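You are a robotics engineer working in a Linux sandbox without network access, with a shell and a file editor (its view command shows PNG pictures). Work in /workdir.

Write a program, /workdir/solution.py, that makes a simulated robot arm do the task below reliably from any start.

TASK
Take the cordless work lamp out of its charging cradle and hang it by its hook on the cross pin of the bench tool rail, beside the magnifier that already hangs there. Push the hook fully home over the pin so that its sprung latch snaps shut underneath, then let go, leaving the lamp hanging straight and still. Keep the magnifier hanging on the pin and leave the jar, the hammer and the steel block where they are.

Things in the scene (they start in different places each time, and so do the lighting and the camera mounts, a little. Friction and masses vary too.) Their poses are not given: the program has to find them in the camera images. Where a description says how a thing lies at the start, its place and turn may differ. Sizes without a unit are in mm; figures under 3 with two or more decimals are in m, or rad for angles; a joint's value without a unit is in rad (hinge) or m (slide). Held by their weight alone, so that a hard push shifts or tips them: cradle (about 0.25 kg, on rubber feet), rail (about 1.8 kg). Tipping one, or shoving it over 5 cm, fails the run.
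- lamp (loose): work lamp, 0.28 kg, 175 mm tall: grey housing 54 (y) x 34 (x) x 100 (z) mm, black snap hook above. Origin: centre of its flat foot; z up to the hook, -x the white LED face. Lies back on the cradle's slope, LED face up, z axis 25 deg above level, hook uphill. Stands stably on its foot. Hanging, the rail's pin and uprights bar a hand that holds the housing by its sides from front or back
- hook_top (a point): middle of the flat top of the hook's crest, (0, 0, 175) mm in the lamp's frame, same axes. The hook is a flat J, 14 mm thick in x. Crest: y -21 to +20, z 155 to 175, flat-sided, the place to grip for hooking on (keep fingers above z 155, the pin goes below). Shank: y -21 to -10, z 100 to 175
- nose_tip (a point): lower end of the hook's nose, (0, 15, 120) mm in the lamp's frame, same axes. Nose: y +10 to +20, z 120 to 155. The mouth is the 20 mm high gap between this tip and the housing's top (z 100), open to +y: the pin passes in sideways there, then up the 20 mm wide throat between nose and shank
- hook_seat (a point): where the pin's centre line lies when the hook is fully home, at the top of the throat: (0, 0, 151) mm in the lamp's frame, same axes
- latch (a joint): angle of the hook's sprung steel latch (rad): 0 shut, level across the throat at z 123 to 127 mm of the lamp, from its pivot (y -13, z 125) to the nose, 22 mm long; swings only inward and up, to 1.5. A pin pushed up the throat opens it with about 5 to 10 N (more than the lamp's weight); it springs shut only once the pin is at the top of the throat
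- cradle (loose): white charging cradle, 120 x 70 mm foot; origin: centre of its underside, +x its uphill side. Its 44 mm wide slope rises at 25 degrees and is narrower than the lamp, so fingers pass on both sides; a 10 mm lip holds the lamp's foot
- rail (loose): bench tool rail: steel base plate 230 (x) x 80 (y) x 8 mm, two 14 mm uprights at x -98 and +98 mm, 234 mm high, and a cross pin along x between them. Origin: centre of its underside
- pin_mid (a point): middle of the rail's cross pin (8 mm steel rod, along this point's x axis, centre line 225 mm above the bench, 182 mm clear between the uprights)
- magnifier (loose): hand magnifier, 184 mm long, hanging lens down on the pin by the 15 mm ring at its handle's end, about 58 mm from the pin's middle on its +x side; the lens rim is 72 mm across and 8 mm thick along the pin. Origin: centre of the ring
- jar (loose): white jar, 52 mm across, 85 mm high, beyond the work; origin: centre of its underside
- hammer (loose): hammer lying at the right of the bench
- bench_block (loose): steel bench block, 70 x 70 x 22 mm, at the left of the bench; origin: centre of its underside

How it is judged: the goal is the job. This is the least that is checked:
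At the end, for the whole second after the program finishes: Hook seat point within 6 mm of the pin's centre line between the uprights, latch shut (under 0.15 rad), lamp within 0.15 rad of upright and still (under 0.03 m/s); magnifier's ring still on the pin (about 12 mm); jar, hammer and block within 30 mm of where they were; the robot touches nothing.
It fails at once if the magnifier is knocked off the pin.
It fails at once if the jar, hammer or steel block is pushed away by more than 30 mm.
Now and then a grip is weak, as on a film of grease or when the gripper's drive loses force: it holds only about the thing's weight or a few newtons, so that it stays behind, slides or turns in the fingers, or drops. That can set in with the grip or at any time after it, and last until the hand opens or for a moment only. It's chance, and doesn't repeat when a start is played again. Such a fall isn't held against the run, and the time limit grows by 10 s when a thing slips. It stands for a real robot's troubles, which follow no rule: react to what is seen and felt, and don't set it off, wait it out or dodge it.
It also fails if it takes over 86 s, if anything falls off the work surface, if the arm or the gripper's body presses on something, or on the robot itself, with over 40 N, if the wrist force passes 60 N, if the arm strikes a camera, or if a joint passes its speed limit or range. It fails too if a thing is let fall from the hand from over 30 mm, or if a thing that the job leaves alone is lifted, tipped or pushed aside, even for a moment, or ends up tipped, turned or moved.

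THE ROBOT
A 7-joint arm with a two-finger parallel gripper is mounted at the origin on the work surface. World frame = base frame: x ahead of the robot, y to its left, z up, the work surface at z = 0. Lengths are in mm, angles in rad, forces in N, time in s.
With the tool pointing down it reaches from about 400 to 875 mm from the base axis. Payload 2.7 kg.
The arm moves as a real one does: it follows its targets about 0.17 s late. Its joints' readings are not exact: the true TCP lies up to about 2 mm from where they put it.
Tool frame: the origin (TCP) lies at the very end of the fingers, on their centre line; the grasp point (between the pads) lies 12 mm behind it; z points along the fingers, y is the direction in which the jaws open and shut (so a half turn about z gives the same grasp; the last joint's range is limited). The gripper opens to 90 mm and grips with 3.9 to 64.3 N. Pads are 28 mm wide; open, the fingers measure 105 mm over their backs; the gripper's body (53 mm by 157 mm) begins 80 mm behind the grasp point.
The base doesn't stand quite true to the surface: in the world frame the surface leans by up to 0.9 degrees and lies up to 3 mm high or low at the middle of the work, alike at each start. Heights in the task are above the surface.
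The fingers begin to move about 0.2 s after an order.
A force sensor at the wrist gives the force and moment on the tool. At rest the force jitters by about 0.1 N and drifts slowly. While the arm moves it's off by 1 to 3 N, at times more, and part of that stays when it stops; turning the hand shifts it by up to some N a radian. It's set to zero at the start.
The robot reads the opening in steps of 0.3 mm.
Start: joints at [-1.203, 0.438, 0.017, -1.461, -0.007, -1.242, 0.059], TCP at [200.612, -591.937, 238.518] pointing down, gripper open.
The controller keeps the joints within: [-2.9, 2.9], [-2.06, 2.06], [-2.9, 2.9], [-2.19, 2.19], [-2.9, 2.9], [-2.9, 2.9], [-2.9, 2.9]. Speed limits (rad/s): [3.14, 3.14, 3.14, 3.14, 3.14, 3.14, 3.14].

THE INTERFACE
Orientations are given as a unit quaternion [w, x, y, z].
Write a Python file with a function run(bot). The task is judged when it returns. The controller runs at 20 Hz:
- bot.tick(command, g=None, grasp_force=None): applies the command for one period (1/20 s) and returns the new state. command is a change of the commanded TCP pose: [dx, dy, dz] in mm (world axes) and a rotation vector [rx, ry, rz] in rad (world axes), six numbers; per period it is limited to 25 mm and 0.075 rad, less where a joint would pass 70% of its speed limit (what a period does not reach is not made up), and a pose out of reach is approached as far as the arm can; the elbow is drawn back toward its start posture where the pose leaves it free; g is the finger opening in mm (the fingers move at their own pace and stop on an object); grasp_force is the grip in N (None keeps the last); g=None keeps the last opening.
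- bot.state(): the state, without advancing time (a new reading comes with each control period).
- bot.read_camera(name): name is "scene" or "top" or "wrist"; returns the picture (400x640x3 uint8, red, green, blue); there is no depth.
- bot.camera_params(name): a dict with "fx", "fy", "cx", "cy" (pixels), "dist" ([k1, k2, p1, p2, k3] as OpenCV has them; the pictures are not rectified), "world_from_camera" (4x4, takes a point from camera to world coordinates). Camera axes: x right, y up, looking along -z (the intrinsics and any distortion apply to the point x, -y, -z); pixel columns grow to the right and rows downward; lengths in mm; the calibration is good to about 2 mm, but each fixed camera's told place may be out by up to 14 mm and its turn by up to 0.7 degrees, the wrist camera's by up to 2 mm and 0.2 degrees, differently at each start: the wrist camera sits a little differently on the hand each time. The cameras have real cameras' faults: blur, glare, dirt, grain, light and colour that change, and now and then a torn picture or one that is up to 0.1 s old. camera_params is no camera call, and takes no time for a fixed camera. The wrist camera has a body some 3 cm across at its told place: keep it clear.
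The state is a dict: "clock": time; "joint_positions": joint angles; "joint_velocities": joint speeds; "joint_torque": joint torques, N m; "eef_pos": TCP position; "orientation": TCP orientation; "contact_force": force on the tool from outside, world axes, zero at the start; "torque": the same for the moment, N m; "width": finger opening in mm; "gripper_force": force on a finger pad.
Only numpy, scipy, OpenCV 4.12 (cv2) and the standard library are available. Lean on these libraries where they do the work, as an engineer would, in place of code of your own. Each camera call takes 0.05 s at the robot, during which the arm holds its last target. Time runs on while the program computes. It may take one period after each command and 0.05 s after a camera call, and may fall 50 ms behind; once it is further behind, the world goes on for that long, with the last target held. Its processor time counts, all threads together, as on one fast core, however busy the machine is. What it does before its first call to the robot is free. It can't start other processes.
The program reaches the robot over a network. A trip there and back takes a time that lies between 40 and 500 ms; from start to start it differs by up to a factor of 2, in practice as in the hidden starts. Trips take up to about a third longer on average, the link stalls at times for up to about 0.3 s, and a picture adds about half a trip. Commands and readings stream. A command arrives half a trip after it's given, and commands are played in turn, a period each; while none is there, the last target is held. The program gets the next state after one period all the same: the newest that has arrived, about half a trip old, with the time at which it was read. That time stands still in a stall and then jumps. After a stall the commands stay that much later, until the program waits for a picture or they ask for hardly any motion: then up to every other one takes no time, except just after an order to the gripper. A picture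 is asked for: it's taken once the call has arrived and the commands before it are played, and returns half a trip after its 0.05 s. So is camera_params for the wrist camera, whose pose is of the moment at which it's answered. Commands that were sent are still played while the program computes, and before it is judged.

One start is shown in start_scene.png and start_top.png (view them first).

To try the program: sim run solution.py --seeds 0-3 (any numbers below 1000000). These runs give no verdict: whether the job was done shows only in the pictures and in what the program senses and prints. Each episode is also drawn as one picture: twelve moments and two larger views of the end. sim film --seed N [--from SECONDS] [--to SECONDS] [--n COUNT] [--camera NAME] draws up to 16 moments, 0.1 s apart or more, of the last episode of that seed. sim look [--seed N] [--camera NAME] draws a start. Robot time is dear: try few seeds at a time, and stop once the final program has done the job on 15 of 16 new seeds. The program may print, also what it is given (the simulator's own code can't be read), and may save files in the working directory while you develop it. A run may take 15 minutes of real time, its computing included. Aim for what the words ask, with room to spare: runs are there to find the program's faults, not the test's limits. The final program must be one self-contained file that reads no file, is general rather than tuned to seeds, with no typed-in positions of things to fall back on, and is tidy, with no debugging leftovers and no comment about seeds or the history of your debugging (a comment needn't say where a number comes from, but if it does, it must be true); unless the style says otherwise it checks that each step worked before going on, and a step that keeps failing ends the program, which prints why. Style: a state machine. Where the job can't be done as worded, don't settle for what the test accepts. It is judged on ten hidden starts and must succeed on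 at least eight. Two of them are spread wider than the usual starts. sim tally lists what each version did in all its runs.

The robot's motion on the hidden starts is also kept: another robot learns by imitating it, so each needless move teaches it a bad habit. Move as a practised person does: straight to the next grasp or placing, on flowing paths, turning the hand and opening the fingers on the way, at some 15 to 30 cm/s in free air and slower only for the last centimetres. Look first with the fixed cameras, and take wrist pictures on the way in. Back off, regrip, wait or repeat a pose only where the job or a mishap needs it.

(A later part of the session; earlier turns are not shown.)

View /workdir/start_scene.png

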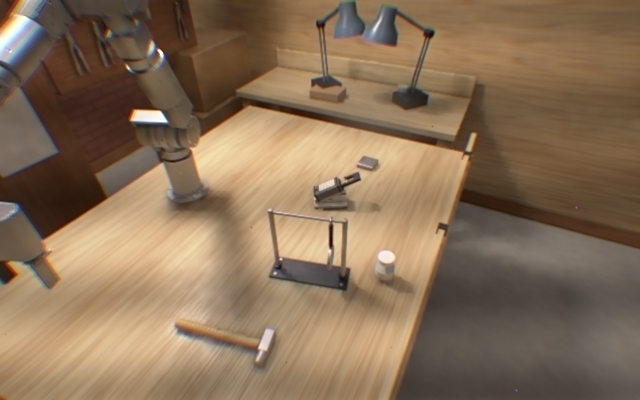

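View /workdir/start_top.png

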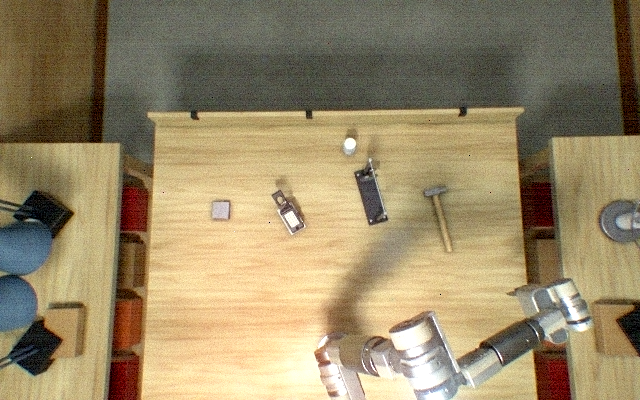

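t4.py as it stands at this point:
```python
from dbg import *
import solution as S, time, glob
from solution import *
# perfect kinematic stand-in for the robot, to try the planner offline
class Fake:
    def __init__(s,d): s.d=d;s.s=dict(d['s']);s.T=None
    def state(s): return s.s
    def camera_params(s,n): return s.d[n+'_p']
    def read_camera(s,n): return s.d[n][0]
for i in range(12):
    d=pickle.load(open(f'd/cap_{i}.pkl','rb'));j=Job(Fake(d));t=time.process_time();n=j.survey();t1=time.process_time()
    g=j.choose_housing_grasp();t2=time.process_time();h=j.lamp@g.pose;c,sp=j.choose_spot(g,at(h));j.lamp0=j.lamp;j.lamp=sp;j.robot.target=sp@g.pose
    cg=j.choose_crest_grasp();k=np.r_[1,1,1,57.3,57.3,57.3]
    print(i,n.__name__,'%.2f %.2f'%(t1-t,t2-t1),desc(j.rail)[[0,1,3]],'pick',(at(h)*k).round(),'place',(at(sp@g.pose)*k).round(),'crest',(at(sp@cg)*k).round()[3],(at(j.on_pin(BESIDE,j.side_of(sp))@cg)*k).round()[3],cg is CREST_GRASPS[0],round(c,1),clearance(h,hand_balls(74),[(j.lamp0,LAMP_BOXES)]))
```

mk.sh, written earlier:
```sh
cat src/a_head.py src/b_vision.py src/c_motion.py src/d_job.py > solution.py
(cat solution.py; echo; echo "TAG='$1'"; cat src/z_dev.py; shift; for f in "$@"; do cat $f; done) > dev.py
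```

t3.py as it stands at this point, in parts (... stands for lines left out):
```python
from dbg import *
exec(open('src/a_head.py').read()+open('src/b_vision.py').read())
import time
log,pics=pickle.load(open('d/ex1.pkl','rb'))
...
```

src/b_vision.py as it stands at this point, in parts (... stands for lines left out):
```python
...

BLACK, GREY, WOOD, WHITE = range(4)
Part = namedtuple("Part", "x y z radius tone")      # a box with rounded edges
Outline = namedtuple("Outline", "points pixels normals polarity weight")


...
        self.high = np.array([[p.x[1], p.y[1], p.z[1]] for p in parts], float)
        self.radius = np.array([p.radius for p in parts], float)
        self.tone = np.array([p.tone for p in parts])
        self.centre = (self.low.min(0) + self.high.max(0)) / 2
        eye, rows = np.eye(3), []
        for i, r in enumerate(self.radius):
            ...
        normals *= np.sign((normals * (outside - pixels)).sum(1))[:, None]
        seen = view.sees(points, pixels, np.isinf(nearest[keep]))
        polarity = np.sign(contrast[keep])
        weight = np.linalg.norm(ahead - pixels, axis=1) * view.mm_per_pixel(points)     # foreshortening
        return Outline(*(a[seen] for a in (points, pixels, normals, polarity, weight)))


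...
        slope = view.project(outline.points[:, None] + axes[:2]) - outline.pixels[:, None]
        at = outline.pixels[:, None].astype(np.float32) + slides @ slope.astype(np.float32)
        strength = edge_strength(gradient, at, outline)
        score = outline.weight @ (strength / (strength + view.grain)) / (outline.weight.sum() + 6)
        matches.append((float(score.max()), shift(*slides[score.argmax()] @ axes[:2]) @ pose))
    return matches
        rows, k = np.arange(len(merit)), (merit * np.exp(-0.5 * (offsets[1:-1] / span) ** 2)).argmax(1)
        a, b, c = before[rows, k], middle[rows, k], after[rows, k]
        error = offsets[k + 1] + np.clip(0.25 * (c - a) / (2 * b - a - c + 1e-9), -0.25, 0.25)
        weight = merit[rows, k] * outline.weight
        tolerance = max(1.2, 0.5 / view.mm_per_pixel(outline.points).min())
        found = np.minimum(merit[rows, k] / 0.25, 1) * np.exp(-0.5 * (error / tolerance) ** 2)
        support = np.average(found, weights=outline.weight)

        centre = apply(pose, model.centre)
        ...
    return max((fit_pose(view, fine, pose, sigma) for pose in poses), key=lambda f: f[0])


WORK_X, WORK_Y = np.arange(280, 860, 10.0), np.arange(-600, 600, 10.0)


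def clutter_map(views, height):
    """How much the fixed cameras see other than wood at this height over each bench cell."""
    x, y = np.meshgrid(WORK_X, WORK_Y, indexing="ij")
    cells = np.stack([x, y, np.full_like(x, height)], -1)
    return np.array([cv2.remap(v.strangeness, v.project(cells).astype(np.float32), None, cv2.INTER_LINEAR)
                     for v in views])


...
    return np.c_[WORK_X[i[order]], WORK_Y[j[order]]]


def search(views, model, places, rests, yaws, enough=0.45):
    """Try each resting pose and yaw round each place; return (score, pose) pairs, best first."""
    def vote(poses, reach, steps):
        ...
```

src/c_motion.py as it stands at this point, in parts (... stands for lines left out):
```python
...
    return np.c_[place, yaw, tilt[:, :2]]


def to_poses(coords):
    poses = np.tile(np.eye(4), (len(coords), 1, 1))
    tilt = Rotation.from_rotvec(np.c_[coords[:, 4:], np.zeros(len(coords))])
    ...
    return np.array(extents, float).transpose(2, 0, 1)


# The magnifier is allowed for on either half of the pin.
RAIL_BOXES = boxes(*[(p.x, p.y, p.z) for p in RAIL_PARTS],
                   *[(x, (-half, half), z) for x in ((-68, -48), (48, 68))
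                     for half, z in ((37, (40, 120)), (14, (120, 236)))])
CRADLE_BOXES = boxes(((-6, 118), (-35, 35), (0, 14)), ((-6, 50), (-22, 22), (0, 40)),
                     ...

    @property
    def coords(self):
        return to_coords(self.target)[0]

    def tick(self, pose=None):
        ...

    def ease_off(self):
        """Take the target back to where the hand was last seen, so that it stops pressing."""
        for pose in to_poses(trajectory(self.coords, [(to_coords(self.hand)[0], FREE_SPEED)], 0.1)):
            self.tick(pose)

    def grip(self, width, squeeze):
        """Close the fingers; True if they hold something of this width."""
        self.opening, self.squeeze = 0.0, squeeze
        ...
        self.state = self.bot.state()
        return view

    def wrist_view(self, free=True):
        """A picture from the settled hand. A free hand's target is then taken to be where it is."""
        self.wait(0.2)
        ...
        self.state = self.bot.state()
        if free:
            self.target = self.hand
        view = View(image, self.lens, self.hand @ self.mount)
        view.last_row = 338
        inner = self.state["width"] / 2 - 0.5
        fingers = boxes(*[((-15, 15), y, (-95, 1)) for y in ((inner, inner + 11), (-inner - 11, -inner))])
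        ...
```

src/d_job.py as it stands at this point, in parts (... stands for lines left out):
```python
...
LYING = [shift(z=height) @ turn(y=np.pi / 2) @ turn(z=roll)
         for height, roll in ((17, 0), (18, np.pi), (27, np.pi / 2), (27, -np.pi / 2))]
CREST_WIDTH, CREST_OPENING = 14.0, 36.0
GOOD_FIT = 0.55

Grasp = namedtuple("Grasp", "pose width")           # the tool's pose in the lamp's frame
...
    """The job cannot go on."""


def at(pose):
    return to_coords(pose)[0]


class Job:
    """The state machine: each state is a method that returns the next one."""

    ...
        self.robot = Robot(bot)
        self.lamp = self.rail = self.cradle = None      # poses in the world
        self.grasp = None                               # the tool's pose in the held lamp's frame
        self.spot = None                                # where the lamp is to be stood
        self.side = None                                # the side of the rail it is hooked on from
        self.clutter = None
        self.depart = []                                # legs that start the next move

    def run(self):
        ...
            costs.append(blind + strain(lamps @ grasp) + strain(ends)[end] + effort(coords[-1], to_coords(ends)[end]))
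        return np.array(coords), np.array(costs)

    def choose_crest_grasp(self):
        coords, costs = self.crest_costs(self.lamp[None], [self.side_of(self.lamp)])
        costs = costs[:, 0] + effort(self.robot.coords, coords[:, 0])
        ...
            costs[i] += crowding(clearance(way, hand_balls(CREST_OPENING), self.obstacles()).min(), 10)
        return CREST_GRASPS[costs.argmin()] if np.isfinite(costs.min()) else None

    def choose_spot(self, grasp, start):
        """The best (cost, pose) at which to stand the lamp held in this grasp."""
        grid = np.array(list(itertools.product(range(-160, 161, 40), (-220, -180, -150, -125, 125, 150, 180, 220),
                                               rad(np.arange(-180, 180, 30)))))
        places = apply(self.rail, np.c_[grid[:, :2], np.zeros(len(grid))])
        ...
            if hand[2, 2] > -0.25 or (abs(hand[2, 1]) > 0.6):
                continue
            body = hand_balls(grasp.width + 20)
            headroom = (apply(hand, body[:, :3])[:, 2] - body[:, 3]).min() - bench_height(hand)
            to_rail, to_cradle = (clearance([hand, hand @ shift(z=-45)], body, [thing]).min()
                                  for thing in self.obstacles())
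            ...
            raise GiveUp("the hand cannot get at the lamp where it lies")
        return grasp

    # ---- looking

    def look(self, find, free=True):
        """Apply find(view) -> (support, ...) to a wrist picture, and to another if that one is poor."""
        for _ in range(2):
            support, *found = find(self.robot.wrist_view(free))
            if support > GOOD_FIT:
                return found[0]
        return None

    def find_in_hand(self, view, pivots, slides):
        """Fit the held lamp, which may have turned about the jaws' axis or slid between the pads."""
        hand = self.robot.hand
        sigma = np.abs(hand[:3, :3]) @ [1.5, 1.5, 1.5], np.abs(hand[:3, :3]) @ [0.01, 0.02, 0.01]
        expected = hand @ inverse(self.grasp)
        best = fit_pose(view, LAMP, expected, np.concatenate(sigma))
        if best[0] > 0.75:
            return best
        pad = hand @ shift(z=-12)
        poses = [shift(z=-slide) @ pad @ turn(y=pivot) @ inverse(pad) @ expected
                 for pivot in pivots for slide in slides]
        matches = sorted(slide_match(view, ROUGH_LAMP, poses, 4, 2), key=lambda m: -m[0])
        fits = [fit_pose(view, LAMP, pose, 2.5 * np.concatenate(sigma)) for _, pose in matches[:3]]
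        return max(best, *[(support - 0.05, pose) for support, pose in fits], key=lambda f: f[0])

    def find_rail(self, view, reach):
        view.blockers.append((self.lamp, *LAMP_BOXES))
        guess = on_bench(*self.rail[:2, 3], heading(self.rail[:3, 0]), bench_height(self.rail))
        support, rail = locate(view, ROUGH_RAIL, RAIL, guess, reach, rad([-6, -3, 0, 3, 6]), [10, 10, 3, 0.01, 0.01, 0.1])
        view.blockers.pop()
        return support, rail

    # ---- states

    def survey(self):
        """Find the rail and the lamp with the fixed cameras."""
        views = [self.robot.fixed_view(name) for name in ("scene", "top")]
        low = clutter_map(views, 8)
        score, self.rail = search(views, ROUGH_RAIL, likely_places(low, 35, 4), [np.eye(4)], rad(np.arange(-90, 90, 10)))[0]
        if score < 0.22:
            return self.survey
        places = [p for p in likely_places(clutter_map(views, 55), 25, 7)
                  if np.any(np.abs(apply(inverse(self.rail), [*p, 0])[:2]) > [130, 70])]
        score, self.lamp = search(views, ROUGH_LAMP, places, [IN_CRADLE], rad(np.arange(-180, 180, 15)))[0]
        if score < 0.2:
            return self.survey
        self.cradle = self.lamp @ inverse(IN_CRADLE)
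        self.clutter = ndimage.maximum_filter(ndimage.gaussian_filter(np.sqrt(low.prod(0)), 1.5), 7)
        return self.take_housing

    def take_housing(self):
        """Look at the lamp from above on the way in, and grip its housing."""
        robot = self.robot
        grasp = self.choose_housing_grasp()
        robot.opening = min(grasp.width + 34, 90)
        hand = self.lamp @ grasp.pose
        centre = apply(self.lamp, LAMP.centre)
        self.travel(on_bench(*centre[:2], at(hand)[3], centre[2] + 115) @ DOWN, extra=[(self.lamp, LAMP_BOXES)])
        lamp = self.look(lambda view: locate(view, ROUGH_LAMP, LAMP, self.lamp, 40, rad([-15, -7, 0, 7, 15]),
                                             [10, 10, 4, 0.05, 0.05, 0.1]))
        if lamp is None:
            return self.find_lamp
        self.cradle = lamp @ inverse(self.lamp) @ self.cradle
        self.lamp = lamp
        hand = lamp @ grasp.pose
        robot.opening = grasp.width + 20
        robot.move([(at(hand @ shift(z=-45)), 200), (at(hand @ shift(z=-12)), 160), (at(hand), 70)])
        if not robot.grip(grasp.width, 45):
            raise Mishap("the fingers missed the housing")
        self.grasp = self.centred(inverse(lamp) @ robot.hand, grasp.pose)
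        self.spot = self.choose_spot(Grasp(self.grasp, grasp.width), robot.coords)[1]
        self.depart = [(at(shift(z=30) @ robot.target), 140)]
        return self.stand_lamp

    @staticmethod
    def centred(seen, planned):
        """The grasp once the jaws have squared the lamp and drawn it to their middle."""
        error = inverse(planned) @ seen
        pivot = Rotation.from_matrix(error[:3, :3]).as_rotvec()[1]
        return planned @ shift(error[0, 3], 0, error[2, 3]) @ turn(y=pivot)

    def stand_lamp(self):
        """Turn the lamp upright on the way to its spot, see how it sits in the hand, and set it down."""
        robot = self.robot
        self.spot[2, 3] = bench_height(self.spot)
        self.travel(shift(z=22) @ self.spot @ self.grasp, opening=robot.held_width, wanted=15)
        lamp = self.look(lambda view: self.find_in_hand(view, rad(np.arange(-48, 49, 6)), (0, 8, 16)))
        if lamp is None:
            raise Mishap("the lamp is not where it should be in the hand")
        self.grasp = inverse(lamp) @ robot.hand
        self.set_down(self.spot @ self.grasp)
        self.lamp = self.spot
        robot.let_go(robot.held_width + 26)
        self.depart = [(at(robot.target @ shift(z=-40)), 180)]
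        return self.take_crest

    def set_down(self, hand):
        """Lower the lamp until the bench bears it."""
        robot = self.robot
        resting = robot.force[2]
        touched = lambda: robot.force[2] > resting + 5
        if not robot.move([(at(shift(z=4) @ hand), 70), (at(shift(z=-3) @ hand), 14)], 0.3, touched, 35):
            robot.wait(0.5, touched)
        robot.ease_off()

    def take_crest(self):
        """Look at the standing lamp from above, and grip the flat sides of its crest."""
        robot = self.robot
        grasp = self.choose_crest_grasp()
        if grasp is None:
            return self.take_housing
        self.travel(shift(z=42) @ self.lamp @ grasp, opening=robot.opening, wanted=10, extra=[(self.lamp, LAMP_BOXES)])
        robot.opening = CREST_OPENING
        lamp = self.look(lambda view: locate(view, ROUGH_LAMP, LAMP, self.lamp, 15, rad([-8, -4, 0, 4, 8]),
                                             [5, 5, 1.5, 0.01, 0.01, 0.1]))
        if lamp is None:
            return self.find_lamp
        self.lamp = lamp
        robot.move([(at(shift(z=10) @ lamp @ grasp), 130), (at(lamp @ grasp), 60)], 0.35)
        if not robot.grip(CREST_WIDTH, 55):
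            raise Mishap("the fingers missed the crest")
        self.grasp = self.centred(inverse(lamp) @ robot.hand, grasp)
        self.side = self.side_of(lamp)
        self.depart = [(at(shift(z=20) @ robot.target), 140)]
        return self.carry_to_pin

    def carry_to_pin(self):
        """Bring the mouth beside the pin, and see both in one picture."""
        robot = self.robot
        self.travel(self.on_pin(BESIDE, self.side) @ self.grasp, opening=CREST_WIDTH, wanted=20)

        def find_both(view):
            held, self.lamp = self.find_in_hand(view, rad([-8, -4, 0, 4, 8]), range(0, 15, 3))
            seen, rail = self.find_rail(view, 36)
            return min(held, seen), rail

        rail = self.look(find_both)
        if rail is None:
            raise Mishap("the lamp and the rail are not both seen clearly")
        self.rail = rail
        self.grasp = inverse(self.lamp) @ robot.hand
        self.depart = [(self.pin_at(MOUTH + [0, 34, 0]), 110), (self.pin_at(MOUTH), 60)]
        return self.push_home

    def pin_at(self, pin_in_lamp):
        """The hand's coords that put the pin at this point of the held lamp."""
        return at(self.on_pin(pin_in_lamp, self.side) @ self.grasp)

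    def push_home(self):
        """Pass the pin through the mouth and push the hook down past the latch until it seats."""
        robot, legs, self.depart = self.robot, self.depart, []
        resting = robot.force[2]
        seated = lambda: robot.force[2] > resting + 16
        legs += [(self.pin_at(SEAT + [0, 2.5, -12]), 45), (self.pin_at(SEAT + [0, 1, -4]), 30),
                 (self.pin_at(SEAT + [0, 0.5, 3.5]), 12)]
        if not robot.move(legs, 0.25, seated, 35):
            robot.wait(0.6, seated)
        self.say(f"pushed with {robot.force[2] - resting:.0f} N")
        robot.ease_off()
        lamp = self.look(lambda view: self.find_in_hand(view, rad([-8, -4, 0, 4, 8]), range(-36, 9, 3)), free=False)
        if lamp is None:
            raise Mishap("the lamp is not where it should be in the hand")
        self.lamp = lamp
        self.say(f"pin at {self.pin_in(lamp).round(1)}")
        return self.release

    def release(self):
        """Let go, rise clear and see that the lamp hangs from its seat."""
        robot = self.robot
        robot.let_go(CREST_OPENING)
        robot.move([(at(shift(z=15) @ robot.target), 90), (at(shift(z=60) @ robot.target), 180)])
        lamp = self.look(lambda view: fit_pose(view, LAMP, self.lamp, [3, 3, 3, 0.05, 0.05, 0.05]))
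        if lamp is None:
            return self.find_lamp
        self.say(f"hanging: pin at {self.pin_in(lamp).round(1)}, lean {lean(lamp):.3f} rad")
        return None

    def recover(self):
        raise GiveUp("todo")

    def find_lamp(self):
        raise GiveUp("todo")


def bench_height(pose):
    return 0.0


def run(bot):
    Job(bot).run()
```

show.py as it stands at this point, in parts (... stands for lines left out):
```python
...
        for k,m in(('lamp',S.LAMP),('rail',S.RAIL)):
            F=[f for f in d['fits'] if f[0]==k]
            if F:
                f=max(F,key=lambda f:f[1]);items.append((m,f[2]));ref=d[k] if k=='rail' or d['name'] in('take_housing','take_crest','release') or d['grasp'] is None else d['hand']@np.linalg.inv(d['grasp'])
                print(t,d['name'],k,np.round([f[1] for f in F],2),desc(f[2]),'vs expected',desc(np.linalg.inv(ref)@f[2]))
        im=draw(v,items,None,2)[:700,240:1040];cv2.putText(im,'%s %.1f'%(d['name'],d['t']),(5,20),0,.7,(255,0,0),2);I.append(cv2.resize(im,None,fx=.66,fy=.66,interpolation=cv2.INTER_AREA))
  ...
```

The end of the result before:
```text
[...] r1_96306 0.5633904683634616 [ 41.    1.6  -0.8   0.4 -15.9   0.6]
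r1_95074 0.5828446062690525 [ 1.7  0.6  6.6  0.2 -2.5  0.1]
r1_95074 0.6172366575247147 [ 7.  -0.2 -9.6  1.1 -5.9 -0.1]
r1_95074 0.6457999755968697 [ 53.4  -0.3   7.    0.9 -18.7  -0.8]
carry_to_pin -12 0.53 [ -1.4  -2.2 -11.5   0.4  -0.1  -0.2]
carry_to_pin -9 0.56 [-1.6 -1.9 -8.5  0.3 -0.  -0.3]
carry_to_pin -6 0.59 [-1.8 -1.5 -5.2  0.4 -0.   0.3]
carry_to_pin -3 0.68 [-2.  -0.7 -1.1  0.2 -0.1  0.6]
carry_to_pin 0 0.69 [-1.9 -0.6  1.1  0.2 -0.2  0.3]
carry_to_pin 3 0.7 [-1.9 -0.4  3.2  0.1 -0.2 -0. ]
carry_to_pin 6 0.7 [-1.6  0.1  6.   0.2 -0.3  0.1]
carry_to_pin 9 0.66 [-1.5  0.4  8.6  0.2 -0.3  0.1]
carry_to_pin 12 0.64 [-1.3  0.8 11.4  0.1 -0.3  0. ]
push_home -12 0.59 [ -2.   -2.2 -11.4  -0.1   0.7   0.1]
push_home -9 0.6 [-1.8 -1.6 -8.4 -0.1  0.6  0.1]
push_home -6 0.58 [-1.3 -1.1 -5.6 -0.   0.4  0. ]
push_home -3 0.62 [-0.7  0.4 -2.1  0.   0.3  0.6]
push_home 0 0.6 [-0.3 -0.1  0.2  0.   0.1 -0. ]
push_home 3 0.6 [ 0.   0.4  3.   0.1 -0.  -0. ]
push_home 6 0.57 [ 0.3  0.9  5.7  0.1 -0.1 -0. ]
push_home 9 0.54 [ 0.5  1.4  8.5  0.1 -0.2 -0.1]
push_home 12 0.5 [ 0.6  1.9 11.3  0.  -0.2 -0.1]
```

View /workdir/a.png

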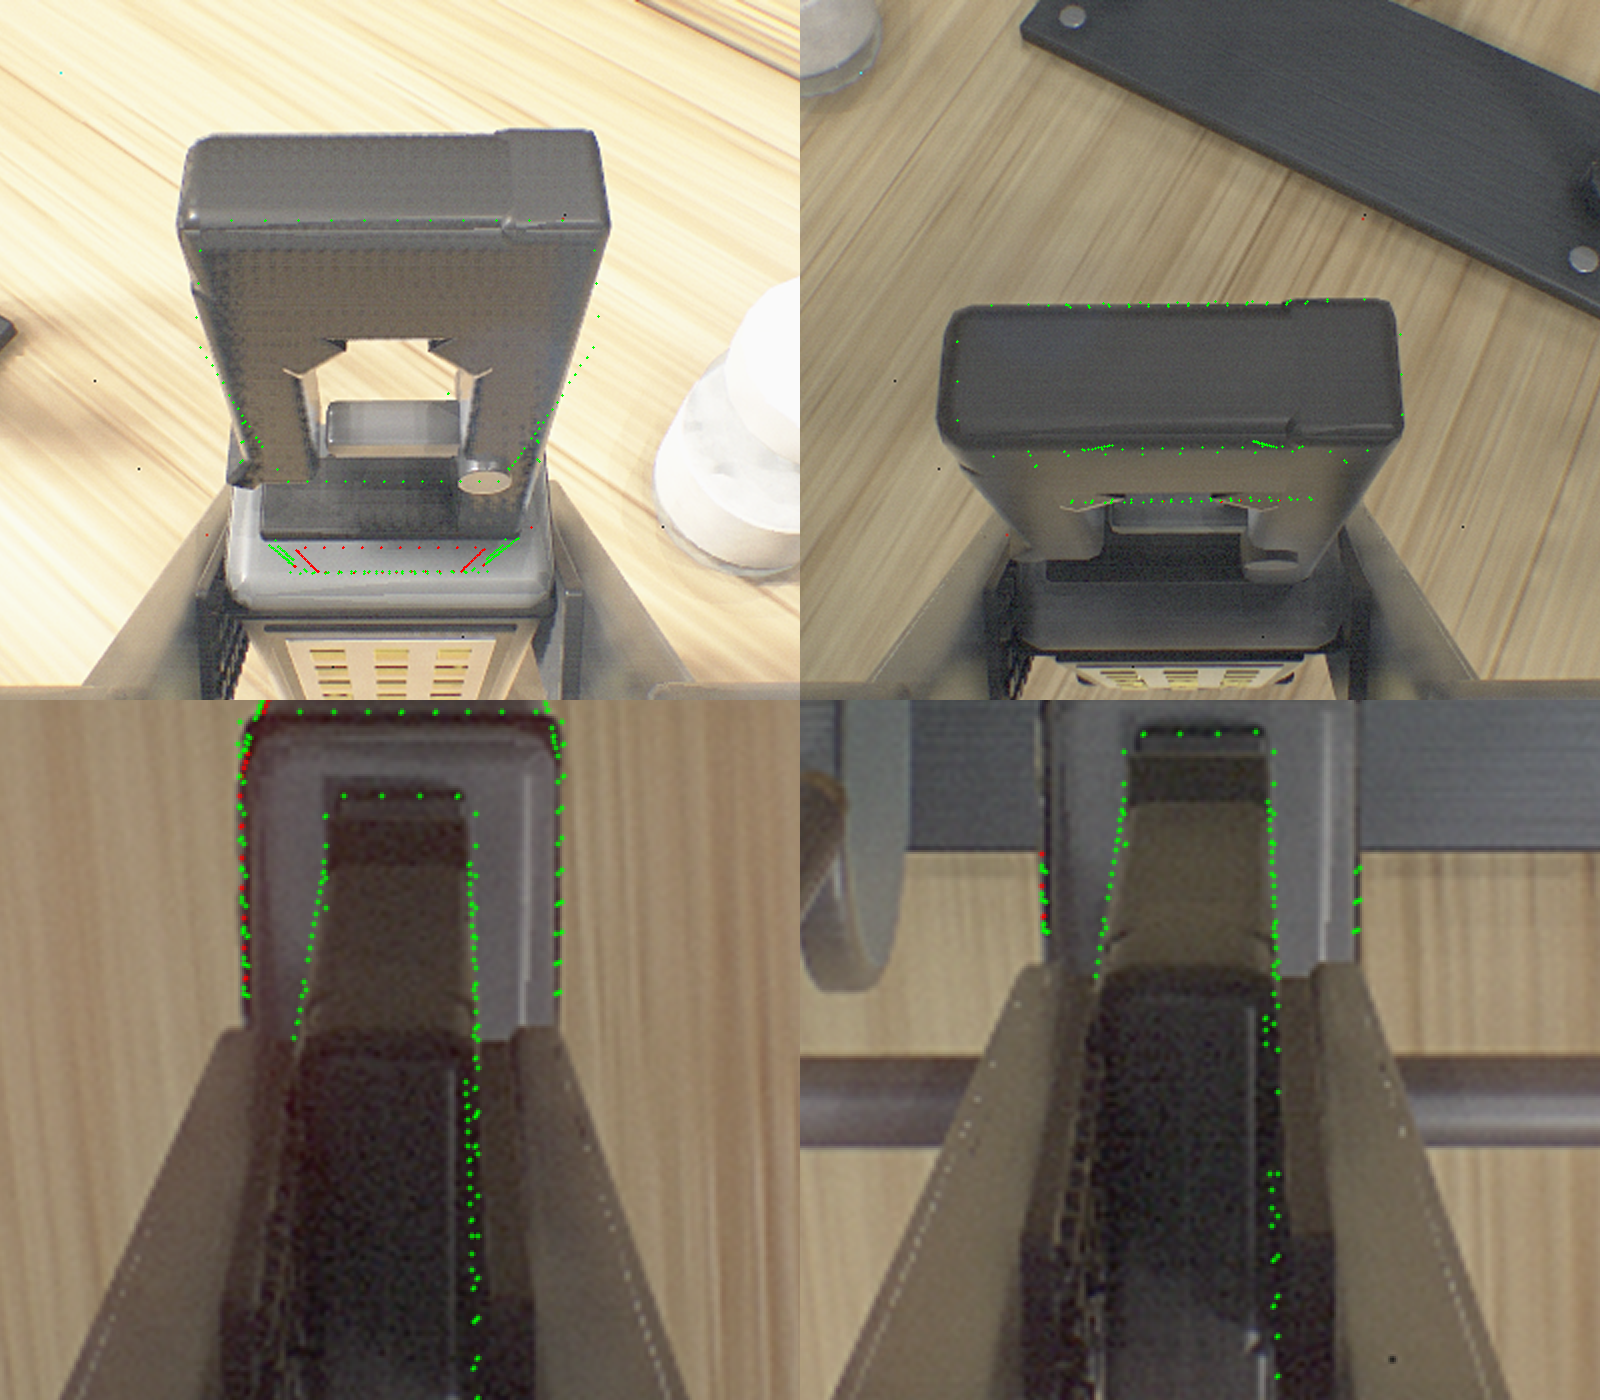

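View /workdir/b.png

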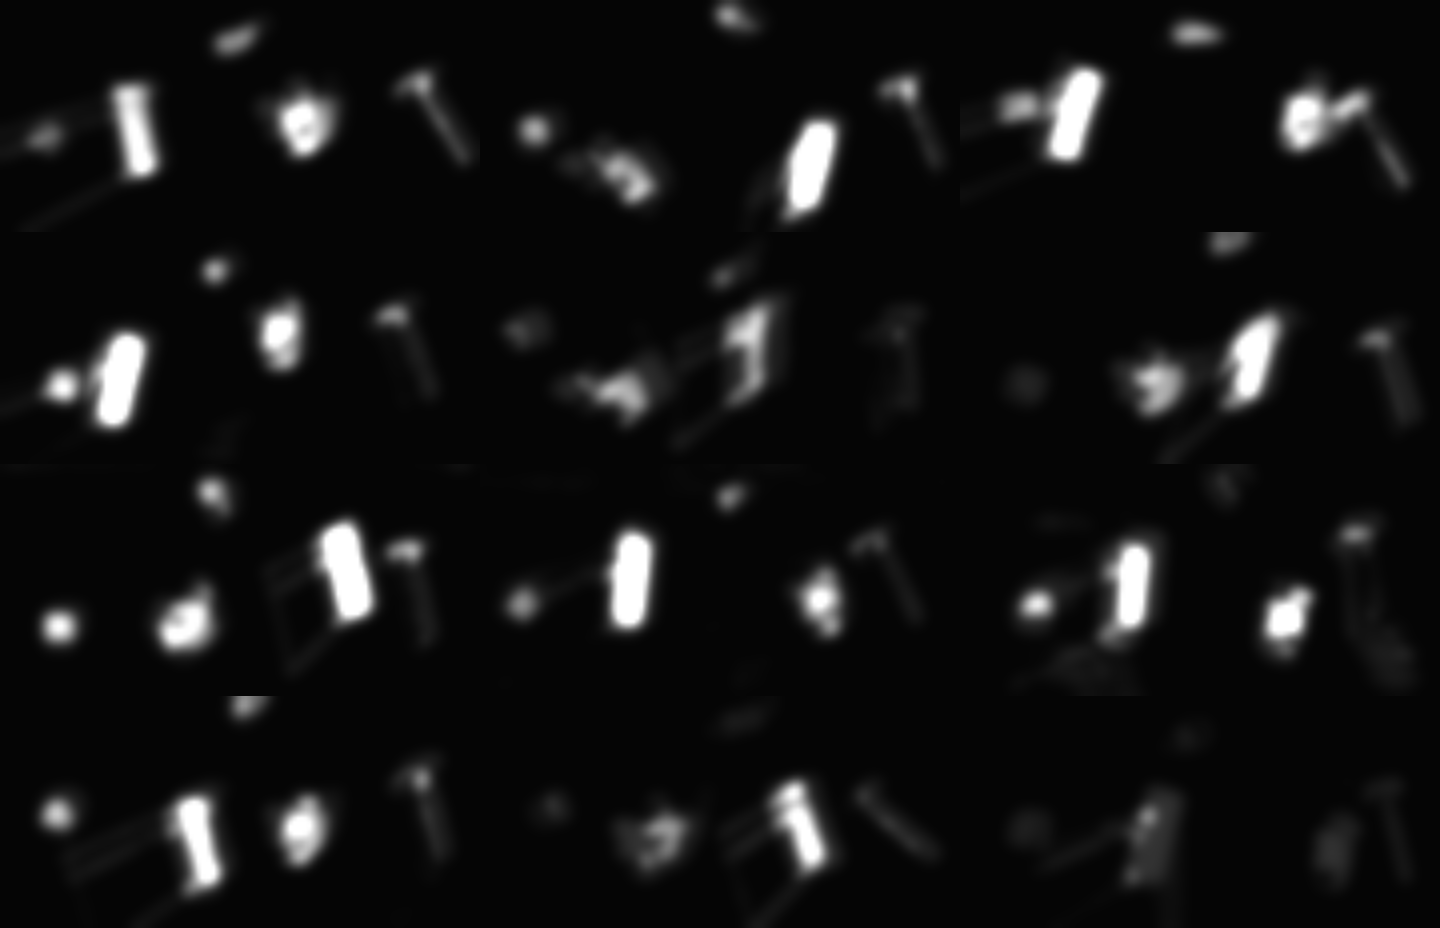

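```bash
cd /workdir; python3 - <<'E'
s=open('src/b_vision.py').read()
s=s.replace("        self.centre = (self.low","        self.spacing = spacing\n        self.centre = (self.low")
s=s.replace("weight = np.linalg.norm(ahead - pixels, axis=1) * view.mm_per_pixel(points)     # foreshortening","length = np.linalg.norm(ahead - pixels, axis=1) * self.spacing")
s=s.replace("normals, polarity, weight)))","normals, polarity, length)))").replace("polarity weight\"","polarity length\"")
s=s.replace("score = outline.weight @ (strength / (strength + view.grain)) / (outline.weight.sum() + 6)","score = outline.length @ (strength / (strength + view.grain)) / (outline.length.sum() + 20)")
s=s.replace("merit[rows, k] * outline.weight","merit[rows, k] * np.minimum(outline.length / 5, 1.5)").replace("weights=outline.weight","weights=outline.length")
s=s.replace("def search(views","def search(views").replace('''    return np.array([cv2.remap(v.strangeness, v.project(cells).astype(np.float32), None, cv2.INTER_LINEAR)
                     for v in views])''','''    maps = []
    for view in views:
        pixels = view.project(cells)
        seen = view.sees(cells.reshape(-1, 3), pixels.reshape(-1, 2)).reshape(x.shape)
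        maps.append(seen * cv2.remap(view.strangeness, pixels.astype(np.float32), None, cv2.INTER_LINEAR))
    return np.array(maps)''').replace("How much the fixed cameras see other","How much each view sees other")
s=s.replace('''WORK_X, WORK_Y =''','''def shows_leds(view, lamp):
    """Whether the broad face turned to the camera is the LED face; None if neither is in view."""
    sight = unit(apply(inverse(lamp), view.pose[:3, 3]) - [0, 0, 50])
    light = []
    for ys in ((-12, -6, 0, 6, 12), (-23, 23)):
        points = apply(lamp, [(18 * np.sign(sight[0]), y, z) for y in ys for z in range(32, 76, 6)])
        pixels = view.project(points)
        seen = view.sees(points, pixels, False)
        if abs(sight[0]) < 0.27 or seen.mean() < 0.4:
            return None
        u, v = np.rint(pixels[seen]).astype(int).T
        light.append(np.median(view.image[v, u, 0]))
    return light[0] > 1.3 * light[1]


WORK_X, WORK_Y =''')
open('src/b_vision.py','w').write(s)

s=open('src/c_motion.py').read()
s=s.replace('''RAIL_BOXES = boxes(*[(p.x, p.y, p.z) for p in RAIL_PARTS],
''','''RAIL_BOXES = boxes(*[(p.x, p.y, p.z) for p in RAIL_PARTS],
''').replace('''# The magnifier is''','''BARE_RAIL_BOXES = boxes(*[(p.x, p.y, p.z) for p in RAIL_PARTS])
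# The magnifier is''')
a=s.index('    def wrist_view');b=s.index('        view = View(image')
s=s[:a]+'''    def wrist_view(self):
        """A picture from the free hand, once it has caught up with its target."""
        self.wait(0.3)
        image = self.bot.read_camera("wrist")
        self.state = self.bot.state()
        if effort(at(self.hand), self.coords) > 0.035:
            self.target = self.hand     # the controller has dropped a part of the way
'''+s[b:]
s=s.replace("view.last_row = 338","view.last_row = 341")
s=s.replace('''def to_poses(''','''def at(pose):
    return to_coords(pose)[0]


def to_poses(''').replace("return to_coords(self.target)[0]","return at(self.target)").replace("(to_coords(self.hand)[0], FREE","(at(self.hand), FREE")
open('src/c_motion.py','w').write(s)

s=open('src/d_job.py').read()
s=s.replace('''def at(pose):
    return to_coords(pose)[0]


''','')
s=s.replace("range(-160, 161, 40)","range(-160, 81, 30)").replace(" - bench_height(hand)","")
s=s.replace("GOOD_FIT = 0.55","GOOD_FIT = 0.5")
s=s.replace("        self.clutter = None\n","        self.clutter = None                             # how cluttered each bench cell is\n")
a=s.index('    # ---- looking')
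s=s[:a]+'''    # ---- looking

    def look(self, find):
        """Apply find(view) -> (support, pose) to a wrist picture, and to another if that one is poor."""
        for _ in range(2):
            support, pose = find(self.robot.wrist_view())
            if support > GOOD_FIT:
                return pose
        return None

    def fit_held_housing(self, view):
        """The lamp held by its housing; it may have swung about the jaws' axis and slid down."""
        hand = self.robot.hand
        expected, axes, sigma = hand @ inverse(self.grasp), hand[:3, [2, 0, 1]].T, [3, 3, 3, 0.03, 0.03, 0.03]
        support, lamp = locate(view, ROUGH_LAMP, LAMP, expected, 4, [0.0], sigma, axes)
        if support > GOOD_FIT + 0.1:
            return support, lamp
        pad = hand @ shift(z=-12)
        poses = [pad @ turn(y=swing) @ inverse(pad) @ expected @ shift(z=-slide)
                 for swing in rad(np.arange(-70, 71, 4)) for slide in range(0, 31, 6)]
        fits = [locate(view, ROUGH_LAMP, LAMP, pose, 4, [0.0], sigma, axes)
                for pose in leaders(slide_match(view, ROUGH_LAMP, poses, 4, 3, axes), 3)]
        return max((support, lamp), *[(s - 0.05, pose) for s, pose in fits], key=lambda f: f[0])

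    def fit_held_crest(self, view):
        """The lamp held by its crest; it may have slid down between the pads."""
        expected = self.robot.hand @ inverse(self.grasp)
        fits = [fit_pose(view, LAMP, shift(z=-slide) @ expected, [2, 2, 1, 0.01, 0.01, 0.01], spans=(5, 3, 2, 2))
                for slide in (0, 3, 6, 9, 12)]
        return max(fits[0], *[(s - 0.02, pose) for s, pose in fits[1:]], key=lambda f: f[0])

    def fit_on_pin(self, view):
        """The lamp hanging on the pin, anywhere from on its latch to fully home."""
        view.blockers.append((self.rail, *BARE_RAIL_BOXES))
        along = self.rail[:3, 0] * (inverse(self.rail) @ self.lamp)[0, 3]
        poses = [shift(*along) @ self.on_pin(np.array([0, 0, z]), self.side) for z in range(151, 118, -4)]
        poses = leaders(slide_match(view, ROUGH_LAMP, poses, 5, 5), 4)
        fit = max((fit_pose(view, LAMP, pose, [3, 3, 3, 0.04, 0.04, 0.04]) for pose in poses), key=lambda f: f[0])
        view.blockers.pop()
        return fit

    def fit_rail(self, view):
        view.blockers.append((self.lamp, *LAMP_BOXES))
        guess = on_bench(*self.rail[:2, 3], heading(self.rail[:3, 0]))
        fit = locate(view, ROUGH_RAIL, RAIL, guess, 36, rad([-6, -3, 0, 3, 6]), [10, 10, 3, 0.01, 0.01, 0.1])
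        view.blockers.pop()
        return fit

    def face_lamp(self, view):
        """Turn the lamp's pose round if its LEDs are on the other face; False if that cannot be seen."""
        leds = shows_leds(view, self.lamp)
        if leds is not None and leds != (apply(inverse(self.lamp), view.pose[:3, 3])[0] < 0):
            self.lamp = fit_pose(view, LAMP, self.lamp @ turn(z=np.pi), [5, 5, 5, 0.1, 0.1, 0.1])[1]
        return leds is not None

    # ---- states

    def survey(self):
        """Find the rail and the lamp with the fixed cameras."""
        views = [self.robot.fixed_view(name) for name in ("scene", "top")]
        low = clutter_map(views, 8)
        score, self.rail = search(views, ROUGH_RAIL, likely_places(low, 35, 4), [np.eye(4)],
                                  rad(np.arange(-90, 90, 10)))[0]
        if score < 0.2:
            return self.survey
        places = [p for p in likely_places(clutter_map(views, 55), 25, 7)
                  if np.any(np.abs(apply(inverse(self.rail), [*p, 0])[:2]) > [130, 70])]
        score, self.lamp = search(views, ROUGH_LAMP, places, [IN_CRADLE], rad(np.arange(-180, 180, 15)))[0]
        if score < 0.2:
            return self.survey
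        self.cradle = self.lamp @ inverse(IN_CRADLE)
        self.clutter = ndimage.maximum_filter(ndimage.gaussian_filter(np.sqrt(low.prod(0)), 1.5), 7)
        return self.approach_cradle

    def approach_cradle(self):
        """Come over the lamp, the hand already turned to it, and see exactly how it lies."""
        yaw = at(self.lamp @ self.choose_housing_grasp().pose)[3]
        x, y, z = apply(self.lamp, LAMP.centre)
        self.travel(on_bench(x, y, yaw, z + 115) @ DOWN, extra=[(self.lamp, LAMP_BOXES)])
        lamp = self.look(lambda view: locate(view, ROUGH_LAMP, LAMP, self.lamp, 40, rad([-15, -7, 0, 7, 15]),
                                             [10, 10, 4, 0.05, 0.05, 0.1]))
        if lamp is None:
            return self.find_lamp
        self.lamp, self.cradle = lamp, lamp @ inverse(IN_CRADLE)
        return self.take_housing

    def take_housing(self):
        """Grip the lamp by its housing."""
        robot = self.robot
        grasp = self.choose_housing_grasp()
        hand = self.lamp @ grasp.pose
        robot.opening = grasp.width + 20
        self.travel(hand @ shift(z=-45), [(at(hand @ shift(z=-12)), 160), (at(hand), 70)],
                    robot.opening, 8, [(self.lamp, LAMP_BOXES)])
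        if not robot.grip(grasp.width, 22):
            raise Mishap("the fingers missed the housing")
        self.grasp = centred(inverse(self.lamp) @ robot.hand, grasp.pose)
        self.depart = [(at(shift(z=28) @ robot.target), 140)]
        return self.stand_lamp

    def stand_lamp(self):
        """Turn the lamp upright on the way to a spot by the rail, check it in the hand and set it down."""
        robot = self.robot
        width = robot.held_width
        cost, spot = self.choose_spot(Grasp(self.grasp, width), robot.coords)
        if not np.isfinite(cost):
            raise Mishap("there is nowhere to stand the lamp as it is held")
        self.travel(shift(z=30) @ spot @ self.grasp, opening=width, wanted=15)
        lamp = self.look(self.fit_held_housing)
        if lamp is None:
            raise Mishap("the lamp is not seen in the hand")
        self.lamp, self.grasp = lamp, inverse(lamp) @ robot.hand
        if lean(lamp) > 0.15:
            self.say("the lamp has turned in the fingers")
            return self.stand_lamp
        hand = on_bench(*lamp[:2, 3], heading(lamp[:3, 0])) @ self.grasp
        robot.lower([(at(shift(z=5) @ hand), 90), (at(shift(z=-7) @ hand), 16)])
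        self.lamp = robot.hand @ inverse(self.grasp)
        self.lamp = on_bench(*self.lamp[:2, 3], heading(self.lamp[:3, 0]), np.clip(self.lamp[2, 3], -4, 4))
        robot.let_go(width + 26)
        self.depart = [(at(robot.target @ shift(z=-40)), 180)]
        return self.take_crest

    def take_crest(self):
        """Look at the upright lamp from just above, and grip the flat sides of its crest."""
        robot = self.robot
        hooked = self.is_hooked(self.lamp)
        grasp = self.grasp_by_crest(hooked)
        if grasp is None:
            return self.take_housing
        if not hooked:
            self.side = self.side_of(self.lamp)
            self.travel(shift(z=42) @ self.lamp @ grasp, (), robot.opening, 10, [(self.lamp, LAMP_BOXES)])
            robot.opening = CREST_OPENING
            lamp = self.look(lambda view: locate(view, ROUGH_LAMP, LAMP, self.lamp, 15, rad([-8, -4, 0, 4, 8]),
                                                 [5, 5, 1.5, 0.02, 0.02, 0.1]))
            if lamp is None:
                return self.find_lamp
            self.lamp = lamp
        hand = self.lamp @ grasp
        robot.opening = CREST_OPENING
        robot.move([(at(hand @ shift(z=-28)), 200), (at(hand @ shift(z=-10)), 130), (at(hand), 60)], 0.35)
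        if not robot.grip(CREST_WIDTH, 40):
            raise Mishap("the fingers missed the crest")
        self.grasp = centred(inverse(self.lamp) @ robot.hand, grasp)
        if hooked:
            return self.push_home
        self.depart = [(at(shift(z=15) @ robot.target), 140)]
        return self.carry_to_pin

    def carry_to_pin(self):
        """Bring the hook's mouth beside the pin, and see both in one picture."""
        robot = self.robot
        self.travel(self.on_pin(BESIDE, self.side) @ self.grasp, opening=CREST_WIDTH, wanted=20)

        def fit_both(view):
            held, self.lamp = self.fit_held_crest(view)
            seen, rail = self.fit_rail(view)
            return min(held, seen), rail

        rail = self.look(fit_both)
        if rail is None:
            raise Mishap("the lamp and the rail are not both seen clearly")
        self.rail, self.grasp = rail, inverse(self.lamp) @ robot.hand
        self.depart = [(self.pin_at(MOUTH + [0, 34, 0]), 110), (self.pin_at(MOUTH), 60)]
        return self.push_home

    def pin_at(self, pin_in_lamp):
        """The hand's coords that put the pin at this point of the held lamp."""
        return at(self.on_pin(pin_in_lamp, self.side) @ self.grasp)

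    def push_home(self):
        """Pass the pin through the mouth and push the hook down, past the latch, onto its seat."""
        robot, legs, self.depart = self.robot, self.depart, []
        resting, felt = robot.force[2], []

        def stopped():
            felt.append((self.pin_in(robot.hand @ inverse(self.grasp))[2], robot.force[2] - resting))
            return felt[-1][1] > (9 if felt[-1][0] > 146 else 18)

        # The pin runs up the nose's side of the throat, where the latch is lightest.
        legs += [(self.pin_at(SEAT + [0, 2.5, -12]), 45), (self.pin_at(SEAT + [0, 1, -4]), 30),
                 (self.pin_at(SEAT + [0, 0.5, 5]), 12)]
        firm = robot.move(legs, 0.25, stopped, 40) or robot.wait(0.5, stopped)
        robot.ease_off()
        depth, push = np.array(felt).T
        latch = push[(depth > 114) & (depth < 140)].max(initial=0)
        snapped = latch > 3 and push[depth > 138].min(initial=np.inf) < 2.5
        self.say(f"latch {latch:.1f} N, {'snapped' if snapped else 'no snap felt'}, "
                 f"{'stopped' if firm else 'no stop'} at {depth[-1]:.1f} mm")
        self.lamp = robot.hand @ inverse(self.grasp)
        self.latched = snapped and firm and depth[-1] > SEAT[2] - 4
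        if latch < 2.5 or depth[-1] < 122:
            self.say("the pin has missed the throat")
            robot.move([(self.pin_at(MOUTH), 40), (self.pin_at(MOUTH + [0, 34, 0]), 60)], bump=30 if firm else 10)
            return self.carry_to_pin
        return self.release

    def release(self):
        """Let go, rise clear and see how the lamp hangs."""
        robot = self.robot
        robot.let_go(CREST_OPENING)
        robot.move([(at(shift(z=15) @ robot.target), 90), (at(shift(z=55 if self.latched else 85) @ robot.target), 180)])
        lamp = self.look(self.fit_on_pin)
        if lamp is None or not self.is_hooked(lamp):
            return self.find_lamp
        self.lamp = lamp
        return self.judge_hanging()

    def judge_hanging(self):
        gap = np.linalg.norm(self.pin_in(self.lamp) - SEAT)
        self.say(f"the lamp hangs {gap:.1f} mm from its seat and leans {lean(self.lamp):.2f} rad")
        return None if gap < (10 if self.latched else 5) else self.take_crest

    def recover(self):
        """Put down whatever is still between the fingers, and open them."""
        robot = self.robot
        self.depart = []
        if robot.held_width is not None:
            self.lamp = robot.hand @ inverse(self.grasp)
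        robot.held_width = None
        robot.wait(0.5)
        if robot.opening == 0 and robot.state["width"] > 6:
            room = apply(robot.target, hand_balls(60)[:, :3])[:, 2].min() - 12
            robot.lower([(at(shift(z=-max(room, 0)) @ robot.target), 20)], lambda: robot.state["width"] < 6)
        robot.let_go(min(robot.state["width"] + 24, 90))
        self.depart = [(at(robot.target @ shift(z=-40)), 120)]
        return self.find_lamp

    def find_lamp(self):
        """Look down on where the lamp was last, and find it in whatever way it has come to rest."""
        robot = self.robot
        self.latched = False
        last = apply(self.lamp, LAMP.centre)
        self.travel(on_bench(*last[:2], robot.coords[3], 310) @ DOWN, opening=robot.state["width"], wanted=15)
        wrist = robot.wrist_view()
        if self.side and np.linalg.norm((last - apply(self.rail, PIN))[:2]) < 50:
            support, lamp = self.fit_on_pin(wrist)
            if support > GOOD_FIT and self.is_hooked(lamp):
                self.lamp = lamp
                return self.judge_hanging()
        views = [wrist, robot.fixed_view("scene")]
        places = sorted(likely_places(clutter_map(views, 25), 20, 8), key=lambda p: np.linalg.norm(p - last[:2]))
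        found = search(views, ROUGH_LAMP, places[:5], [np.eye(4), IN_CRADLE, *LYING], rad(np.arange(-180, 180, 15)))
        fits = [locate(wrist, ROUGH_LAMP, LAMP, pose, 16, [0.0], [10, 10, 6, 0.15, 0.15, 0.15]) for _, pose in found[:4]]
        support, lamp = max(fits, key=lambda f: f[0])
        self.lamp = lamp if support > GOOD_FIT else found[0][1]
        if support <= GOOD_FIT:
            return self.find_lamp
        return self.resume() if self.face_lamp(wrist) else self.check_facing

    def check_facing(self):
        """Look at one of the lamp's broad faces, to tell which way the hook's mouth opens."""
        robot = self.robot
        across = unit(self.lamp[:3, 0] * [1, 1, 0])
        across *= 1 if across @ robot.hand[:3, 0] > 0 else -1
        eye = apply(self.lamp, [0, 0, 50]) + 170 * across
        self.travel(shift(*(eye - (robot.target @ robot.mount)[:3, 3])[:2]) @ robot.target, opening=robot.opening)
        view = robot.wrist_view()
        support, self.lamp = locate(view, ROUGH_LAMP, LAMP, self.lamp, 10, [0.0], [5, 5, 3, 0.05, 0.05, 0.05])
        return self.resume() if self.face_lamp(view) else self.find_lamp

    def resume(self):
        return self.take_crest if lean(self.lamp) < 0.2 else self.take_housing


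def run(bot):
    Job(bot).run()
'''
s=s.replace("self.grasp_by_crest(hooked)","self.choose_crest_grasp(hooked)")
a=s.index('    def choose_crest_grasp');b=s.index('    def choose_spot')
s=s[:a]+'''    def choose_crest_grasp(self, hooked):
        """The better of the two grasps on the crest, or None if neither can be taken."""
        coords, costs = self.crest_costs(self.lamp[None], [self.side if hooked else self.side_of(self.lamp)])
        costs = costs[:, 0] + effort(self.robot.coords, coords[:, 0])
        for i, grasp in enumerate(CREST_GRASPS):
            way = [shift(z=up) @ self.lamp @ grasp for up in (0, 20, 45)]
            if not hooked:
                costs[i] += crowding(clearance(way, hand_balls(CREST_OPENING), self.obstacles()).min(), 10)
        return CREST_GRASPS[costs.argmin()] if np.isfinite(costs.min()) else None

'''+s[b:]
s=s.replace('''class Job:''','''def centred(seen, planned):
    """The grasp once the jaws have squared the lamp and drawn it to their middle."""
    error = inverse(planned) @ seen
    swing = Rotation.from_matrix(error[:3, :3]).as_rotvec()[1]
    return planned @ shift(error[0, 3], 0, error[2, 3]) @ turn(y=swing)


class Job:''')
s=s.replace("        self.spot = None                                # where the lamp is to be stood\n","        self.latched = False                            # the latch was felt to snap, the hook to seat\n")
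open('src/d_job.py','w').write(s)
s=open('src/c_motion.py').read()
s=s.replace('''    def grip(self''','''    def lower(self, legs, gone=lambda: False):
        """Move down until something bears what is held."""
        resting = self.force[2]

        def borne():
            return self.force[2] > resting + 4.5 or gone()

        if not self.move(legs, 0.3, borne, 40):
            self.wait(0.4, borne)
        self.ease_off()

    def grip(self''')
open('src/c_motion.py','w').write(s)
E
sed -i "s/d\['name'\] in('take_housing','take_crest','release')/d['name'] not in('stand_lamp','carry_to_pin')/" show.py
sh mk.sh r2; python3 t4.py | cut -c1-200; sim run dev.py --seeds 2-5
```

```text
seed 2: ran (21.42 s, 0.88 s of it while the program computed)
  peaks (forces smoothed over 0.04 s; joint_speed as a share of its limit): {'wrist_N': 15.83, 'joint_speed': 0.58}
  printed:
      0.0 s  survey
      0.4 s  approach_cradle
      3.6 s  take_housing
      5.5 s  stand_lamp
      9.6 s  take_crest
     13.5 s  carry_to_pin
     15.3 s  push_home
     18.1 s  latch 7.1 N, snapped, stopped at 150.5 mm
     18.1 s  release
     20.0 s  the lamp hangs 0.3 mm from its seat and leans 0.02 rad
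    saved r2_93314
seed 3: ran (24.0 s, 0.82 s of it while the program computed)
  peaks (forces smoothed over 0.04 s; joint_speed as a share of its limit): {'wrist_N': 25.84, 'joint_speed': 0.5}
  printed:
      0.0 s  survey
      0.4 s  approach_cradle
      5.2 s  take_housing
      7.1 s  stand_lamp
     11.6 s  take_crest
     15.4 s  carry_to_pin
     18.3 s  push_home
     21.0 s  latch 8.8 N, snapped, stopped at 151.6 mm
     21.0 s  release
     22.6 s  the lamp hangs 2.3 mm from its seat and leans 0.02 rad
    saved r2_95274
seed 4: ran (22.64 s, 0.95 s of it while the program computed)
  peaks (forces smoothed over 0.04 s; joint_speed as a share of its limit): {'wrist_N': 22.51, 'joint_speed': 0.69}
  printed:
      0.0 s  survey
      0.5 s  approach_cradle
      4.4 s  take_housing
      6.3 s  stand_lamp
     10.2 s  take_crest
     14.1 s  carry_to_pin
     15.8 s  push_home
     19.3 s  latch 6.7 N, snapped, no stop at 154.7 mm
     19.3 s  release
     21.3 s  the lamp hangs 1.4 mm from its seat and leans 0.02 rad
    saved r2_97538
seed 5: ran (23.7 s, 0.81 s of it while the program computed)
  peaks (forces smoothed over 0.04 s; joint_speed as a share of its limit): {'wrist_N': 23.22, 'joint_speed': 0.49}
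  printed:
      0.0 s  survey
      0.4 s  approach_cradle
      4.9 s  take_housing
      6.8 s  stand_lamp
     11.1 s  take_crest
     14.9 s  carry_to_pin
     17.8 s  push_home
     20.7 s  latch 8.0 N, snapped, stopped at 152.6 mm
     20.7 s  release
     22.3 s  the lamp hangs 0.8 mm from its seat and leans 0.01 rad
    saved r2_97911
seed 2 drawn, picture: /workdir/pics/film_19_2.png
seed 3 drawn, picture: /workdir/pics/film_19_3.png
seed 4 drawn, picture: /workdir/pics/film_19_4.png
seed 5 drawn, picture: /workdir/pics/film_19_5.png
4 run
Traceback (most recent call last):
  File "/workdir/t4.py", line 13, in <module>
    cg=j.choose_crest_grasp();k=np.r_[1,1,1,57.3,57.3,57.3]
TypeError: Job.choose_crest_grasp() missing 1 required positional argument: 'hooked'
```

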